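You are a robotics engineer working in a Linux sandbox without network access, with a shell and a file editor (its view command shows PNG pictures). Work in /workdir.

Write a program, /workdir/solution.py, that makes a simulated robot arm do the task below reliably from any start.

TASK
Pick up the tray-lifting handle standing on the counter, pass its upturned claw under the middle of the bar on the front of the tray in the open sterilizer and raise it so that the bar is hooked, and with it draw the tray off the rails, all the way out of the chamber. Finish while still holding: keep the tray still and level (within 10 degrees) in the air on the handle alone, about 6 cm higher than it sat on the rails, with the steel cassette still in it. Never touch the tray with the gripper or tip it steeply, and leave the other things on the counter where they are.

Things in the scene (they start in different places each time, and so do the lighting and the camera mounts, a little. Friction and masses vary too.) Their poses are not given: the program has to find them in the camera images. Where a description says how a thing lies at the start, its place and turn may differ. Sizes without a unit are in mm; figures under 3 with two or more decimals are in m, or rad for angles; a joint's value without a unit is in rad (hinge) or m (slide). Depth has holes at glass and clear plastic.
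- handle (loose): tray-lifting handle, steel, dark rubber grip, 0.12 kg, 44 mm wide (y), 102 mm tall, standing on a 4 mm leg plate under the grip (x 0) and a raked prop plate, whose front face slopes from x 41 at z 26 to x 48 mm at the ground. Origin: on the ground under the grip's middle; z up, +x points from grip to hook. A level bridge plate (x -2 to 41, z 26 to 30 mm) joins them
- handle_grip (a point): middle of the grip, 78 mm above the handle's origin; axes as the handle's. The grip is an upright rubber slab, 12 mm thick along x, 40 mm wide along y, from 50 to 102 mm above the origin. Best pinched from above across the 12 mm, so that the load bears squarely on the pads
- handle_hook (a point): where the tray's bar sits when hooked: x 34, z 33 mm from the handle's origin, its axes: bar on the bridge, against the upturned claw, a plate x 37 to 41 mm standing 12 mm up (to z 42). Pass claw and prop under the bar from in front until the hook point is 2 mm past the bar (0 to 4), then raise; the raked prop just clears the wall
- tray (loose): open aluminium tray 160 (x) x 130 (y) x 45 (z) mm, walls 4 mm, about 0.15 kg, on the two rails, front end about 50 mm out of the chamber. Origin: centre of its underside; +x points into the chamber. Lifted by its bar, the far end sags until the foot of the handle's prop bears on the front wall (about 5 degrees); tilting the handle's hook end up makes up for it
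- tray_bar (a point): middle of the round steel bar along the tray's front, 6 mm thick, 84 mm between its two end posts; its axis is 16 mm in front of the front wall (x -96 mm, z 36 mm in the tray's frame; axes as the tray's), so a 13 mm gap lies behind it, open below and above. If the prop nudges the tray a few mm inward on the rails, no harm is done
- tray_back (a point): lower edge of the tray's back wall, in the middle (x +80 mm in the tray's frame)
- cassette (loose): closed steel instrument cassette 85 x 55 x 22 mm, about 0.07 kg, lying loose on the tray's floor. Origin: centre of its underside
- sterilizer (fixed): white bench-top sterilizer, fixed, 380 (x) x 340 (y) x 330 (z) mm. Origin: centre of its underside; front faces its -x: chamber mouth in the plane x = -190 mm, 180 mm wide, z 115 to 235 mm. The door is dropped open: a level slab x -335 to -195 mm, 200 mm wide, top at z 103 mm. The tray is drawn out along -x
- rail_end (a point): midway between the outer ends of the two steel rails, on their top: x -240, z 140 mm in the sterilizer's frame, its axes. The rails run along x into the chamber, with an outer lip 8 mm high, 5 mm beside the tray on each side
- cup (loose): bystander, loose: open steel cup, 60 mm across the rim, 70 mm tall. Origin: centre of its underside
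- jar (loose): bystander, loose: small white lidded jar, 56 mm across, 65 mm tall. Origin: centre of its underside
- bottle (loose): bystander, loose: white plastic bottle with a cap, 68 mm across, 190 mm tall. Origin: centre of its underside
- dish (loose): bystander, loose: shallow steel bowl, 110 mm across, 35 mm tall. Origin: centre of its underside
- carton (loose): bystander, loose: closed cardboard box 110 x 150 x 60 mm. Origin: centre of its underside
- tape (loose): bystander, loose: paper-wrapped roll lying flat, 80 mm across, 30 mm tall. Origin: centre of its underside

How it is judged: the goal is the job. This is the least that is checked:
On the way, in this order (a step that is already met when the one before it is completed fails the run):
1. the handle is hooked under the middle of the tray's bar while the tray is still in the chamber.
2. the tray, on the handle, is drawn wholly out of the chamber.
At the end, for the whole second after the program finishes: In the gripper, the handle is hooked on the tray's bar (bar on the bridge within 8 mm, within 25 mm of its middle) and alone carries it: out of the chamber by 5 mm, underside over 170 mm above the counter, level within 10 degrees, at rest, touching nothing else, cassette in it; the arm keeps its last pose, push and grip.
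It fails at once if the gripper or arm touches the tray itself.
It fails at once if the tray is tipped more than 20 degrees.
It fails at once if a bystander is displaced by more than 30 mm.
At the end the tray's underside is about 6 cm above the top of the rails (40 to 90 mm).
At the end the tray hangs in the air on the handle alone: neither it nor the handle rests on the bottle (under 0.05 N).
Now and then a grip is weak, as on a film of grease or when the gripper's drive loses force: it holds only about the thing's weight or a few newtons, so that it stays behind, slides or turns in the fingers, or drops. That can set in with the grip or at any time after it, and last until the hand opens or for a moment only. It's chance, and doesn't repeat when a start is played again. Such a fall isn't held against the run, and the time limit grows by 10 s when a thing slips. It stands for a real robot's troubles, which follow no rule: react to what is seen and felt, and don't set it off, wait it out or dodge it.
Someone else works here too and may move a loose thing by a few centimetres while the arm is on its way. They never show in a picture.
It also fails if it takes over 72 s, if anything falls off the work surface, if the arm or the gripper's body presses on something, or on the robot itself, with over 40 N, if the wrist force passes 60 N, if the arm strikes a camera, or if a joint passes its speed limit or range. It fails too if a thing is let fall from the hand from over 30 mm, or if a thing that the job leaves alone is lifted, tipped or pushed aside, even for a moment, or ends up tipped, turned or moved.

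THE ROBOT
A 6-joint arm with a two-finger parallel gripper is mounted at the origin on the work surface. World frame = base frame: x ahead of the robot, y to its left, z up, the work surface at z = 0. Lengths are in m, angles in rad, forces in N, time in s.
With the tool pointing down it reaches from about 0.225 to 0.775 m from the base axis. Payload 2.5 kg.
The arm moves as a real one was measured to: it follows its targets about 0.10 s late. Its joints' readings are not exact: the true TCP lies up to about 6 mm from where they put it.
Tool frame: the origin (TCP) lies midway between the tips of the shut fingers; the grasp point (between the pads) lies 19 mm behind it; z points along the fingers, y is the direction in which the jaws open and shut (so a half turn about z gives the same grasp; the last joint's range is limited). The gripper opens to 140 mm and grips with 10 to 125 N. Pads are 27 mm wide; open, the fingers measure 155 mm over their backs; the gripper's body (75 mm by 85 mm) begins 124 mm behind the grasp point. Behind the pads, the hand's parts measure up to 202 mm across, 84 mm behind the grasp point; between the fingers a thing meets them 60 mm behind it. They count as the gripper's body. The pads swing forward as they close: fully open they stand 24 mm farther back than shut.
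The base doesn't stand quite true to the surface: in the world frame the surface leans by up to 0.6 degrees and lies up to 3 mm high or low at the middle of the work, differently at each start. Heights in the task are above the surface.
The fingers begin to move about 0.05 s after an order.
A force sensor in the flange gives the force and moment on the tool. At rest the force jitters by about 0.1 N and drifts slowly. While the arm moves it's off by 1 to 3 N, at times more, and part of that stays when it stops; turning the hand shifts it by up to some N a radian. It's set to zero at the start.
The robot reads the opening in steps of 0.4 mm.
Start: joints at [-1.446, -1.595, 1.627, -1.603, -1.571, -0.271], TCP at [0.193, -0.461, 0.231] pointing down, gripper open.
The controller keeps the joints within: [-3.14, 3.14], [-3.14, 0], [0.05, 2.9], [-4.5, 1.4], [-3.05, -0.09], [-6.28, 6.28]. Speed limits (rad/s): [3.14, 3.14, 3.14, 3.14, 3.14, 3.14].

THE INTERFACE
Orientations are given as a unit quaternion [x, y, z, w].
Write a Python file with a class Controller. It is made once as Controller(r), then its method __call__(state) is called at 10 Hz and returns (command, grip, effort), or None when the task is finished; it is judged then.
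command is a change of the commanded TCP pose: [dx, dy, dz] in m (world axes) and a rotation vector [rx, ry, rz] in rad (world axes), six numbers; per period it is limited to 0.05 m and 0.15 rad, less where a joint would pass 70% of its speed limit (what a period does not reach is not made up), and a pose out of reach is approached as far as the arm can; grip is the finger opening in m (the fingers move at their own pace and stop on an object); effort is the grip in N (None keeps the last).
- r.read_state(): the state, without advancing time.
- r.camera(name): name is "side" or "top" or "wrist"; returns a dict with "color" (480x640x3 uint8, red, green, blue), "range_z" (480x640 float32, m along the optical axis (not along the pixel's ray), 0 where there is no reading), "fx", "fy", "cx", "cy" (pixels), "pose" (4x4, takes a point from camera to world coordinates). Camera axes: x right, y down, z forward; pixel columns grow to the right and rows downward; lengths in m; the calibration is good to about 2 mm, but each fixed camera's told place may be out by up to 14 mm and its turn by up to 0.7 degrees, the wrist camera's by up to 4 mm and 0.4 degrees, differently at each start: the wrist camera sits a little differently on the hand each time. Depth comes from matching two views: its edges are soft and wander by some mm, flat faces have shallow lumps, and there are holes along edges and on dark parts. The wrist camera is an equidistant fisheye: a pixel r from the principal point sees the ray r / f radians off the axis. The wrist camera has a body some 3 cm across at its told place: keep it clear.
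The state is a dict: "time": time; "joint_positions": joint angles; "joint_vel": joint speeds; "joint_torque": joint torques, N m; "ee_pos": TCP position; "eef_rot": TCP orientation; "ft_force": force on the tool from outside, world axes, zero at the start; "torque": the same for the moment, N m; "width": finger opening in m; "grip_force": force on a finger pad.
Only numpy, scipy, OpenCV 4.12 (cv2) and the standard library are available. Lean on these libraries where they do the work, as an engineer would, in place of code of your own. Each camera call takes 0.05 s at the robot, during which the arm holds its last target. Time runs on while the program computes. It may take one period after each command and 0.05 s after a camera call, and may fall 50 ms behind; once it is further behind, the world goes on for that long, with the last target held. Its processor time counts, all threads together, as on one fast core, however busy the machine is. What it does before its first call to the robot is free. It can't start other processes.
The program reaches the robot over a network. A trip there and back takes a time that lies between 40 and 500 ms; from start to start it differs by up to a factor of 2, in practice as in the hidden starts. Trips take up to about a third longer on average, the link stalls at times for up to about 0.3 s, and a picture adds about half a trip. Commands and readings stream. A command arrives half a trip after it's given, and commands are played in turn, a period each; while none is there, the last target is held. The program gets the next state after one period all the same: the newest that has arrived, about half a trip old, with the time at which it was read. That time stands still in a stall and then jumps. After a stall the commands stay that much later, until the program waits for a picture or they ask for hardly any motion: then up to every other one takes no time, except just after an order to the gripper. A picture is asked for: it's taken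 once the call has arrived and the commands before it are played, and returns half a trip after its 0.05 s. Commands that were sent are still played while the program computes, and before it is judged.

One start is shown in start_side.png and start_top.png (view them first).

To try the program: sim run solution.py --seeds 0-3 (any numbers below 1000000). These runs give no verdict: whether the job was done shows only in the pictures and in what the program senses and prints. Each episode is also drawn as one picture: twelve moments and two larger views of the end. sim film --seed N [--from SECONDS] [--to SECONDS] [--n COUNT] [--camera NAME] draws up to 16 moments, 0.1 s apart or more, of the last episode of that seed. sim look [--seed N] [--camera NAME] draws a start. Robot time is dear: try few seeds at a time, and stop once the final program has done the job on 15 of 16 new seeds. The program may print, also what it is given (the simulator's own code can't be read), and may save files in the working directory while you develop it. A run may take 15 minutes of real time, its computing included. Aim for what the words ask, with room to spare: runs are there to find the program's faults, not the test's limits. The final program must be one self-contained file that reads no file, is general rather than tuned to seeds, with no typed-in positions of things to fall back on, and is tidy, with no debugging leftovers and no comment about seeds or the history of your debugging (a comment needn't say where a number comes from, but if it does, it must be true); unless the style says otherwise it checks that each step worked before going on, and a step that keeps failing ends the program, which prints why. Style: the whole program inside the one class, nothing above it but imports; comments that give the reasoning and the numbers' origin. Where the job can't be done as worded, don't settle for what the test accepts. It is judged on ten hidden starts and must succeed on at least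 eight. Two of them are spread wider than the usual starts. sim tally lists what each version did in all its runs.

View /workdir/start_side.png

View /workdir/start_top.png

```bash
cd /workdir; ls -la; sim --help; sim run --help; sim look --help; sim film --help; python3 -V; nproc
```

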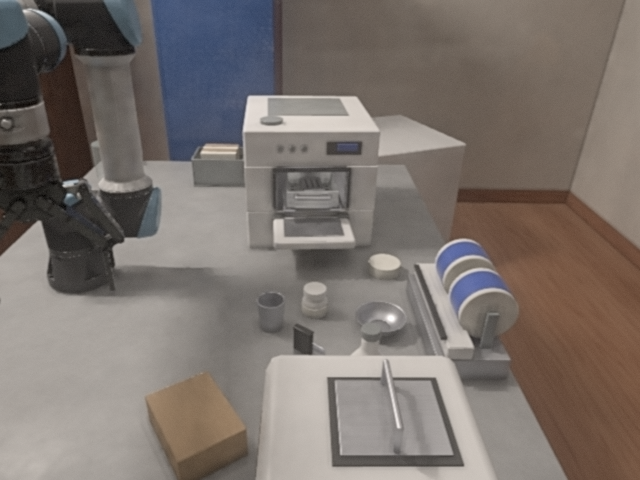

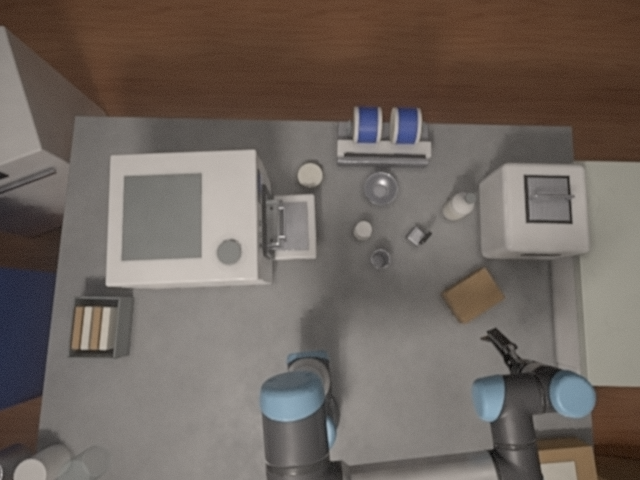

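```text
total 740
drwxr-xr-x  3 agent agent   4096 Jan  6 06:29 .
drwxr-xr-x 23 root  root    4096 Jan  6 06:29 ..
drwxr-xr-x  2 agent agent   4096 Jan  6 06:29 pics
-rw-r--r--  1 agent agent 363506 Jan  1  1970 start_side.png
-rw-r--r--  1 agent agent 379828 Jan  1  1970 start_top.png
usage: sim [-h] {run,look,film,tally} ...

positional arguments:
  {run,look,film,tally}

options:
  -h, --help            show this help message and exit
usage: sim run [-h] [--seeds SEEDS] [--film] program

positional arguments:
  program

options:
  -h, --help     show this help message and exit
  --seeds SEEDS
  --film
usage: sim look [-h] [--seed SEED] [--camera CAMERA]

options:
  -h, --help       show this help message and exit
  --seed SEED
  --camera CAMERA
usage: sim film [-h] [--seed SEED] [--from START] [--to STOP] [--n N]
                [--camera CAMERA]

options:
  -h, --help       show this help message and exit
  --seed SEED
  --from START
  --to STOP
  --n N
  --camera CAMERA
Python 3.13.15
4
```

```bash
cd /workdir; for s in 1 2 3 4 5 6; do sim look --seed $s --camera top; done; sim look --seed 1 --camera wrist; ls pics; python3 -c "import matplotlib; print(matplotlib.__version__)"; pip list 2>/dev/null
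```

```text
picture: /workdir/pics/look_1.png
picture: /workdir/pics/look_2.png
picture: /workdir/pics/look_3.png
picture: /workdir/pics/look_4.png
picture: /workdir/pics/look_5.png
picture: /workdir/pics/look_6.png
picture: /workdir/pics/look_7.png
look_1.png
look_2.png
look_3.png
look_4.png
look_5.png
look_6.png
look_7.png
Traceback (most recent call last):
  File "<string>", line 1, in <module>
    import matplotlib; print(matplotlib.__version__)
    ^^^^^^^^^^^^^^^^^
ModuleNotFoundError: No module named 'matplotlib'
```

```bash
cd /workdir; python3 -c "
import cv2,numpy as np
ims=[cv2.imread(f'pics/look_{i}.png') for i in range(1,7)]
print([i.shape for i in ims])
cv2.imwrite('m.png',np.vstack([np.hstack(ims[:3]),np.hstack(ims[3:])]))"
```

View /workdir/m.png

View /workdir/pics/look_7.png

```text
[(480, 640, 3), (480, 640, 3), (480, 640, 3), (480, 640, 3), (480, 640, 3), (480, 640, 3)]
```

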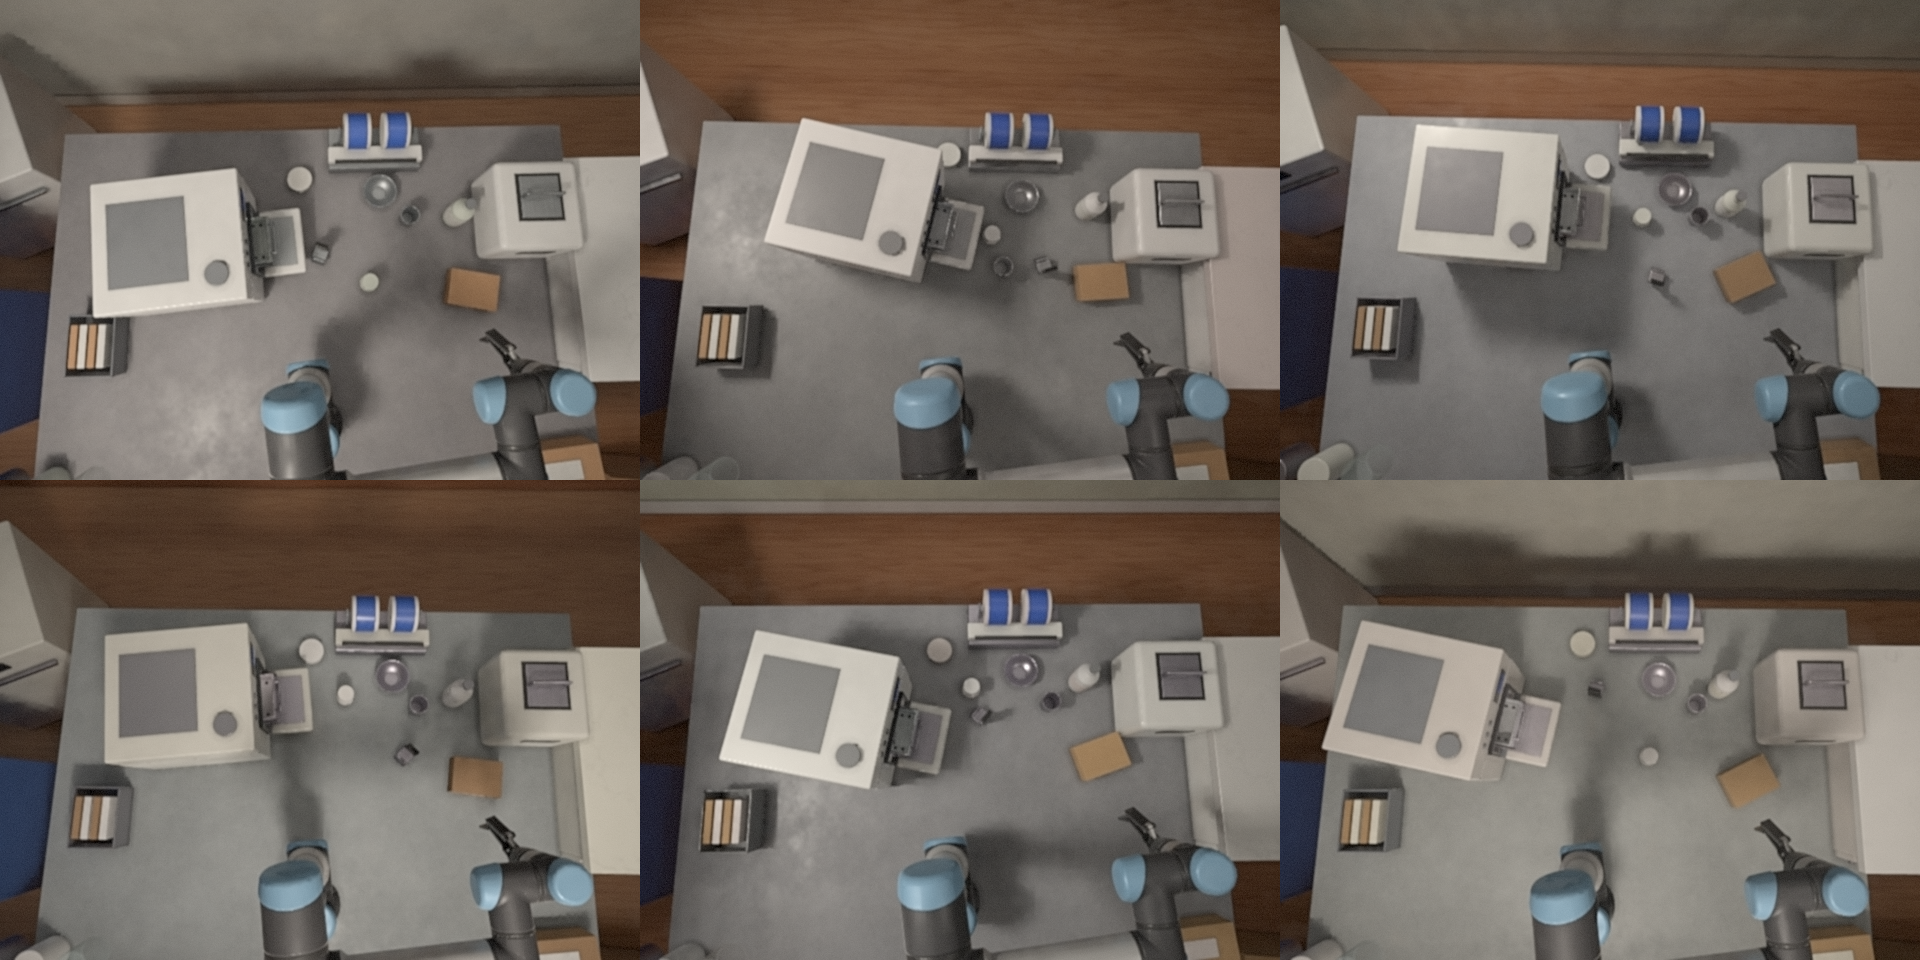

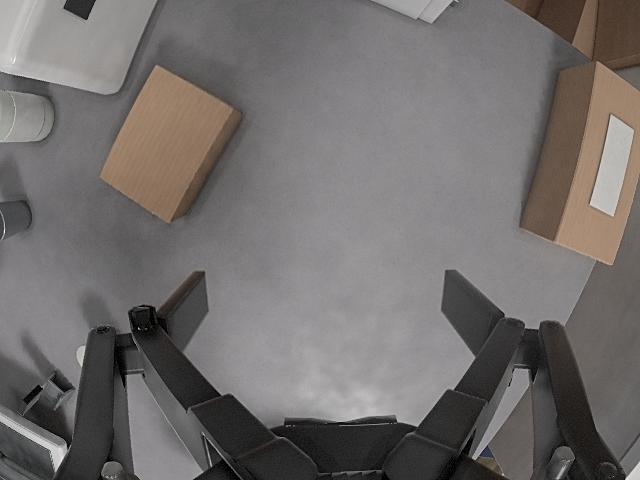

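```bash
cd /workdir; mkdir -p d; cat > probe0.py <<'E'
import numpy as np, pickle, time, os
class Controller:
    def __init__(s,r):
        s.r=r
    def __call__(s,st):
        out={'st':st}
        for n in ['top','side','wrist']:
            out[n]=s.r.camera(n); print(n, s.r.read_state()['time'])
        k=len([f for f in os.listdir('/workdir/d') if f.startswith('p0')])
        pickle.dump(out,open(f'/workdir/d/p0_{k}_{os.getpid()}.pkl','wb'))
        np.set_printoptions(precision=4,suppress=True)
        print(st)
        for n in ['top','side','wrist']:
            print(n,{k:v for k,v in out[n].items() if k not in('color','range_z')})
        return None
E
time sim run probe0.py --seeds 0-1; ls d pics
```

```text
seed 0: ran (1.67 s)
  peaks (forces smoothed over 0.04 s; joint_speed as a share of its limit): {'wrist_N': 0.02, 'joint_speed': 0.0}
  printed:
    top 0.1
    side 0.225
    wrist 0.35
    {'time': 0.0, 'joint_positions': array([-1.4463, -1.5945,  1.6272, -1.6035, -1.5708, -0.2713]), 'joint_vel': array([ 0.0009, -0.0008, -0.0028, -0.0012, -0.0028,  0.    ]), 'joint_torque': array([ -0.0716, -22.2051, -23.738 ,  -2.6996,  -0.0143,   0.013 ]), 'ee_pos': array([ 0.1928, -0.4613,  0.2312]), 'eef_rot': array([ 0.8323, -0.5543, -0.    , -0.    ]), 'ft_force': array([0., 0., 0.]), 'torque': array([-0.0001, -0.0009,  0.0006]), 'grip_force': 0.0, 'width': 0.13986}
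    top {'fx': 442.3043294853223, 'fy': 442.3043294853223, 'cx': 323.42459999429786, 'cy': 227.88772729170418, 'pose': array([[-0.013 , -0.9855,  0.1695,  0.3619],
           [-0.9999,  0.0136,  0.0026, -0.0404],
           [-0.0049, -0.1694, -0.9855,  1.4137],
           [ 0.    ,  0.    ,  0.    ,  1.    ]])}
    side {'fx': 499.97141087046407, 'fy': 499.97141087046407, 'cx': 313.0228386416975, 'cy': 245.35953041848515, 'pose': array([[ 0.9991, -0.0169,  0.0385,  0.5355],
           [-0.042 , -0.4526,  0.8907, -1.0497],
           [ 0.0023, -0.8916, -0.4529,  0.641 ],
           [ 0.    ,  0.    ,  0.    ,  1.    ]])}
    wrist {'fx': 371.64829954431775, 'fy': 371.64829954431775, 'cx': 313.1581727001802, 'cy': 238.42337080290844, 'pose': array([[-0.9228, -0.3744, -0.0912,  0.2322],
           [-0.3854,  0.8972,  0.2159, -0.529 ],
           [ 0.001 ,  0.2344, -0.9722,  0.4551],
           [ 0.    ,  0.    ,  0.    ,  1.    ]])}
seed 1: ran (1.84 s)
  peaks (forces smoothed over 0.04 s; joint_speed as a share of its limit): {'wrist_N': 0.02, 'joint_speed': 0.0}
  printed:
    top 0.1333
    side 0.3167
    wrist 0.5
    {'time': 0.0, 'joint_positions': array([-1.4463, -1.5945,  1.6272, -1.6035, -1.5708, -0.2713]), 'joint_vel': array([-0.001 ,  0.0007, -0.0026,  0.0002,  0.003 ,  0.0019]), 'joint_torque': array([  0.2166, -22.4647, -23.7096,  -2.6855,   0.0384,   0.0302]), 'ee_pos': array([ 0.1928, -0.4614,  0.2312]), 'eef_rot': array([ 0.8323, -0.5543,  0.    ,  0.    ]), 'ft_force': array([0., 0., 0.]), 'torque': array([0.0107, 0.0071, 0.004 ]), 'grip_force': 0.0, 'width': 0.13986}
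    top {'fx': 442.3043294853223, 'fy': 442.3043294853223, 'cx': 323.42459999429786, 'cy': 227.88772729170418, 'pose': array([[-0.0197, -0.9853,  0.1694,  0.3461],
           [-0.9998,  0.021 ,  0.0059, -0.0182],
           [-0.0094, -0.1693, -0.9855,  1.4275],
           [ 0.    ,  0.    ,  0.    ,  1.    ]])}
    side {'fx': 499.97141087046407, 'fy': 499.97141087046407, 'cx': 313.0228386416975, 'cy': 245.35953041848515, 'pose': array([[ 0.9975, -0.0606,  0.0369,  0.5406],
           [-0.0613, -0.4724,  0.8793, -1.0323],
           [-0.0359, -0.8793, -0.4749,  0.6601],
           [ 0.    ,  0.    ,  0.    ,  1.    ]])}
    wrist {'fx': 371.64829954431775, 'fy': 371.64829954431775, 'cx': 313.1581727001802, 'cy': 238.42337080290844, 'pose': array([[-0.9228, -0.3744, -0.0912,  0.2322],
           [-0.3854,  0.8972,  0.2159, -0.529 ],
           [ 0.001 ,  0.2344, -0.9722,  0.4551],
           [ 0.    ,  0.    ,  0.    ,  1.    ]])}
2 run
d:
p0_0_1276.pkl
p0_1_1277.pkl

pics:
look_1.png
look_2.png
look_3.png
look_4.png
look_5.png
look_6.png
look_7.png

real	0m4.917s
user	0m0.026s
sys	0m0.009s
```

```bash
cd /workdir; cat > u.py <<'E'
import numpy as np, cv2, pickle, glob
from scipy.spatial.transform import Rotation as R
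np.set_printoptions(precision=4,suppress=True,linewidth=160)
def rays(c,fish):
    v,u=np.mgrid[:480,:640]
    x=(u-c['cx'])/c['fx'];y=(v-c['cy'])/c['fy']
    if fish:
        t=np.hypot(x,y)+1e-9;k=np.tan(t)/t;x=x*k;y=y*k
    return np.dstack([x,y,np.ones_like(x)])
def cloud(c,fish):
    P=rays(c,fish)*c['range_z'][...,None]
    return P@c['pose'][:3,:3].T+c['pose'][:3,3], c['range_z']>0
def cm(z,ok,lo,hi):
    im=cv2.applyColorMap(np.clip((z-lo)/(hi-lo)*255,0,255).astype(np.uint8),cv2.COLORMAP_TURBO);im[~ok]=0;return im
E
python3 -c "
from u import *
d=pickle.load(open(sorted(glob.glob('d/p0*'))[0],'rb'))
rows=[]
for n in ['top','side','wrist']:
    P,ok=cloud(d[n],n=='wrist')
    rows.append(np.vstack([d[n]['color'][...,::-1],cm(P[...,2],ok,-.02,.2)]))
cv2.imwrite('m.png',np.hstack(rows))
st=d['st'];T=np.eye(4);T[:3,:3]=R.from_quat(st['eef_rot']).as_matrix();T[:3,3]=st['ee_pos']
print(np.linalg.inv(T)@d['wrist']['pose'])
"
```

View /workdir/m.png

```text
[[-0.0002 -0.9721 -0.2344  0.0777]
 [ 1.     -0.0004  0.001  -0.0102]
 [-0.001  -0.2344  0.9721 -0.2239]
 [ 0.      0.      0.      1.    ]]
```

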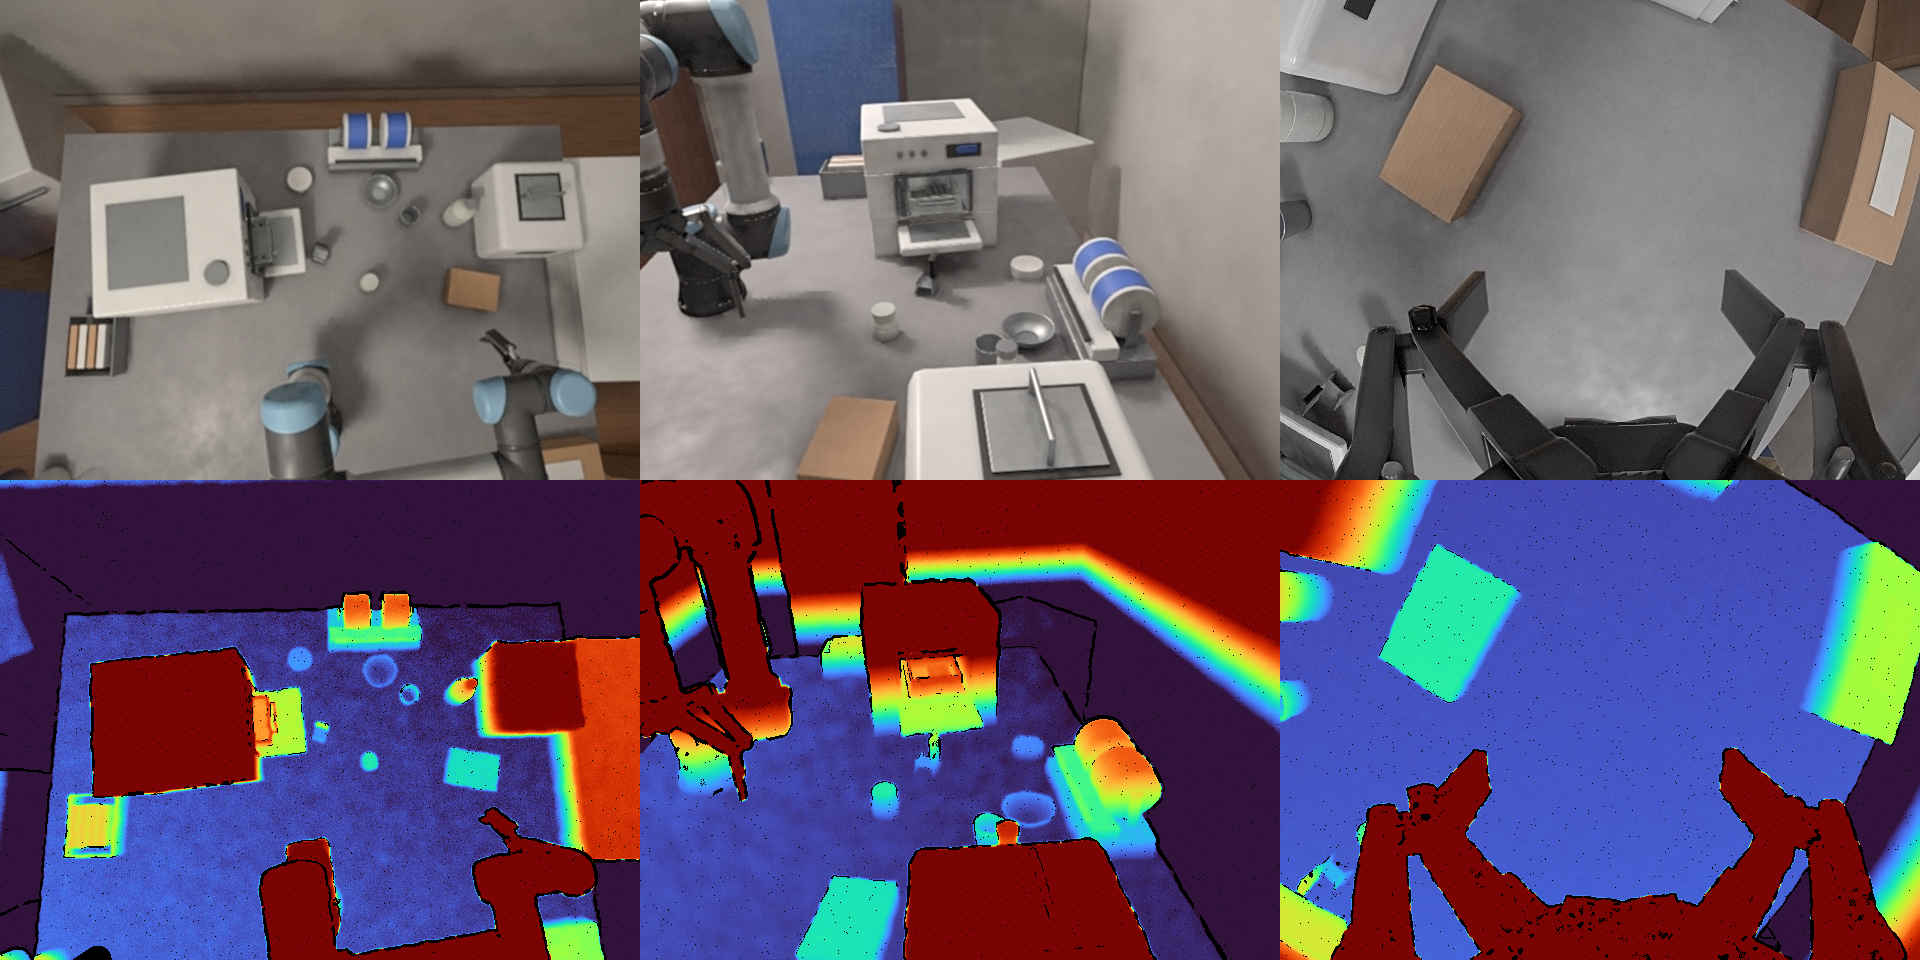

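```bash
cd /workdir; python3 -c "
from u import *
from scipy import ndimage as nd
rows=[]
for f in sorted(glob.glob('d/p0*')):
    d=pickle.load(open(f,'rb'));c=d['top']
    P,ok=cloud(c,False)
    m=ok&(abs(P[...,2])<.03)&(P[...,0]>.2)&(P[...,0]<.8)&(abs(P[...,1])<.6)
    Q=P[m];w=np.ones(len(Q),bool)
    for t in(.012,.008,.005,.004):
        A=np.c_[Q[:,:2],np.ones(len(Q))];k=np.linalg.lstsq(A[w],Q[w,2],rcond=None)[0];r=Q[:,2]-A@k;w=abs(r)<t
    print(k,r[w].std())
    H=P[...,2]-P[...,:2]@k[:2]-k[2]
    L,n=nd.label(ok&(H>.015))
    for i in range(1,n+1):
        q=P[L==i];h=H[L==i]
        if len(q)>15: print(len(q),q.mean(0),np.percentile(h,[10,50,90,99]),cv2.minAreaRect(q[:,:2].astype('f4'))[1])
    s=np.s_[150:320,230:500]
    rows.append(cv2.resize(np.hstack([c['color'][s][...,::-1],cm(H,ok,-.01,.2)[s]]),None,fx=3.5,fy=3.5,interpolation=0))
cv2.imwrite('m.png',np.vstack(rows))
"
```

View /workdir/m.png

```text
[-0.0101  0.0101 -0.0017] 0.0020976776980914354
322 [1.4314 0.9668 0.0163] [0.0164 0.0224 0.0291 0.036 ] (0.3621421158313751, 0.017124580219388008)
4580 [ 0.8392 -0.1738  0.0872] [0.0449 0.083  0.1673 0.1743] (0.1662888377904892, 0.32141780853271484)
44916 [ 0.3421 -0.4981  0.3284] [0.14   0.2184 0.63   0.6429] (0.73399418592453, 1.4667812585830688)
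458 [0.7541 0.0665 0.0192] [0.0208 0.0284 0.0338 0.0367] (0.08106903731822968, 0.07984055578708649)
28064 [0.4756 0.3791 0.2642] [0.0986 0.3292 0.334  0.3396] (0.5416234731674194, 0.874234676361084)
401 [ 0.7186 -0.1998  0.0116] [0.0166 0.0224 0.0286 0.0325] (0.108348049223423, 0.10801800340414047)
246 [ 0.6276 -0.2888  0.0268] [0.0186 0.0381 0.0558 0.0625] (0.07069215923547745, 0.06969068199396133)
281 [0.5105 0.0017 0.0366] [0.0206 0.0314 0.0932 0.1028] (0.05083949491381645, 0.06824393570423126)
2010 [ 0.3823 -0.4643  0.0456] [0.0393 0.0595 0.0639 0.0672] (0.17489363253116608, 0.12364678829908371)
297 [ 0.4136 -0.1478  0.0448] [0.0261 0.0601 0.0662 0.0698] (0.05758759751915932, 0.06069231033325195)
2217 [-0.0992 -0.7021  0.0772] [0.0547 0.0906 0.0957 0.1072] (0.31978678703308105, 0.10036559402942657)
16 [-0.0628 -0.4799  0.0815] [0.0193 0.0347 0.2245 0.3202] (0.13385164737701416, 0.01768074929714203)
270 [-0.1235  0.7859  0.061 ] [0.0213 0.049  0.0921 0.1058] (0.09760084003210068, 0.03346916288137436)
209 [-0.1247  0.8983  0.0553] [0.0239 0.0431 0.0761 0.0875] (0.06592505425214767, 0.01843317039310932)
[-0.0029  0.0075  0.0052] 0.002095309459699913
5242 [ 0.8461 -0.1978  0.0946] [0.027  0.0812 0.1663 0.173 ] (0.29264917969703674, 0.3179128170013428)
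453 [0.8324 0.0197 0.0312] [0.0205 0.0292 0.0332 0.0369] (0.07256794720888138, 0.08220832049846649)
25714 [0.5581 0.3269 0.2986] [0.1115 0.3306 0.3351 0.3406] (0.7101988792419434, 0.45581021904945374)
26272 [ 0.4958 -0.737   0.1761] [0.0969 0.1855 0.2224 0.2308] (0.44224610924720764, 0.692653238773346)
245 [0.7154 0.0188 0.0435] [0.0203 0.0308 0.0857 0.1012] (0.06304113566875458, 0.04952014982700348)
595 [ 0.6395 -0.3955  0.112 ] [0.0369 0.1209 0.1822 0.1904] (0.09163340926170349, 0.07120255380868912)
216 [ 0.6272 -0.3086  0.0405] [0.0201 0.0412 0.0557 0.0632] (0.06305310875177383, 0.061361875385046005)
1995 [ 0.4378 -0.4168  0.0557] [0.0408 0.0581 0.0623 0.0655] (0.1218230202794075, 0.1741155982017517)
282 [ 0.4256 -0.1866  0.0558] [0.0244 0.0608 0.0681 0.0707] (0.06248050555586815, 0.05307440832257271)
3767 [0.2616 0.6547 0.0942] [0.0317 0.0926 0.1165 0.1204] (0.19949088990688324, 0.1962815523147583)
10290 [ 0.1605 -0.3635  0.5902] [0.5306 0.6098 0.6349 0.6385] (0.3950595259666443, 0.6402042508125305)
7983 [0.1446 0.0192 0.5393] [0.218  0.6262 0.6431 0.646 ] (0.2631617486476898, 0.31918662786483765)
1979 [-0.0798 -0.7158  0.0821] [0.0476 0.0897 0.0947 0.0989] (0.19874194264411926, 0.08249036967754364)
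605 [-0.1014  0.8043  0.0635] [0.0212 0.0452 0.0971 0.1194] (0.17087426781654358, 0.03871564939618111)
```

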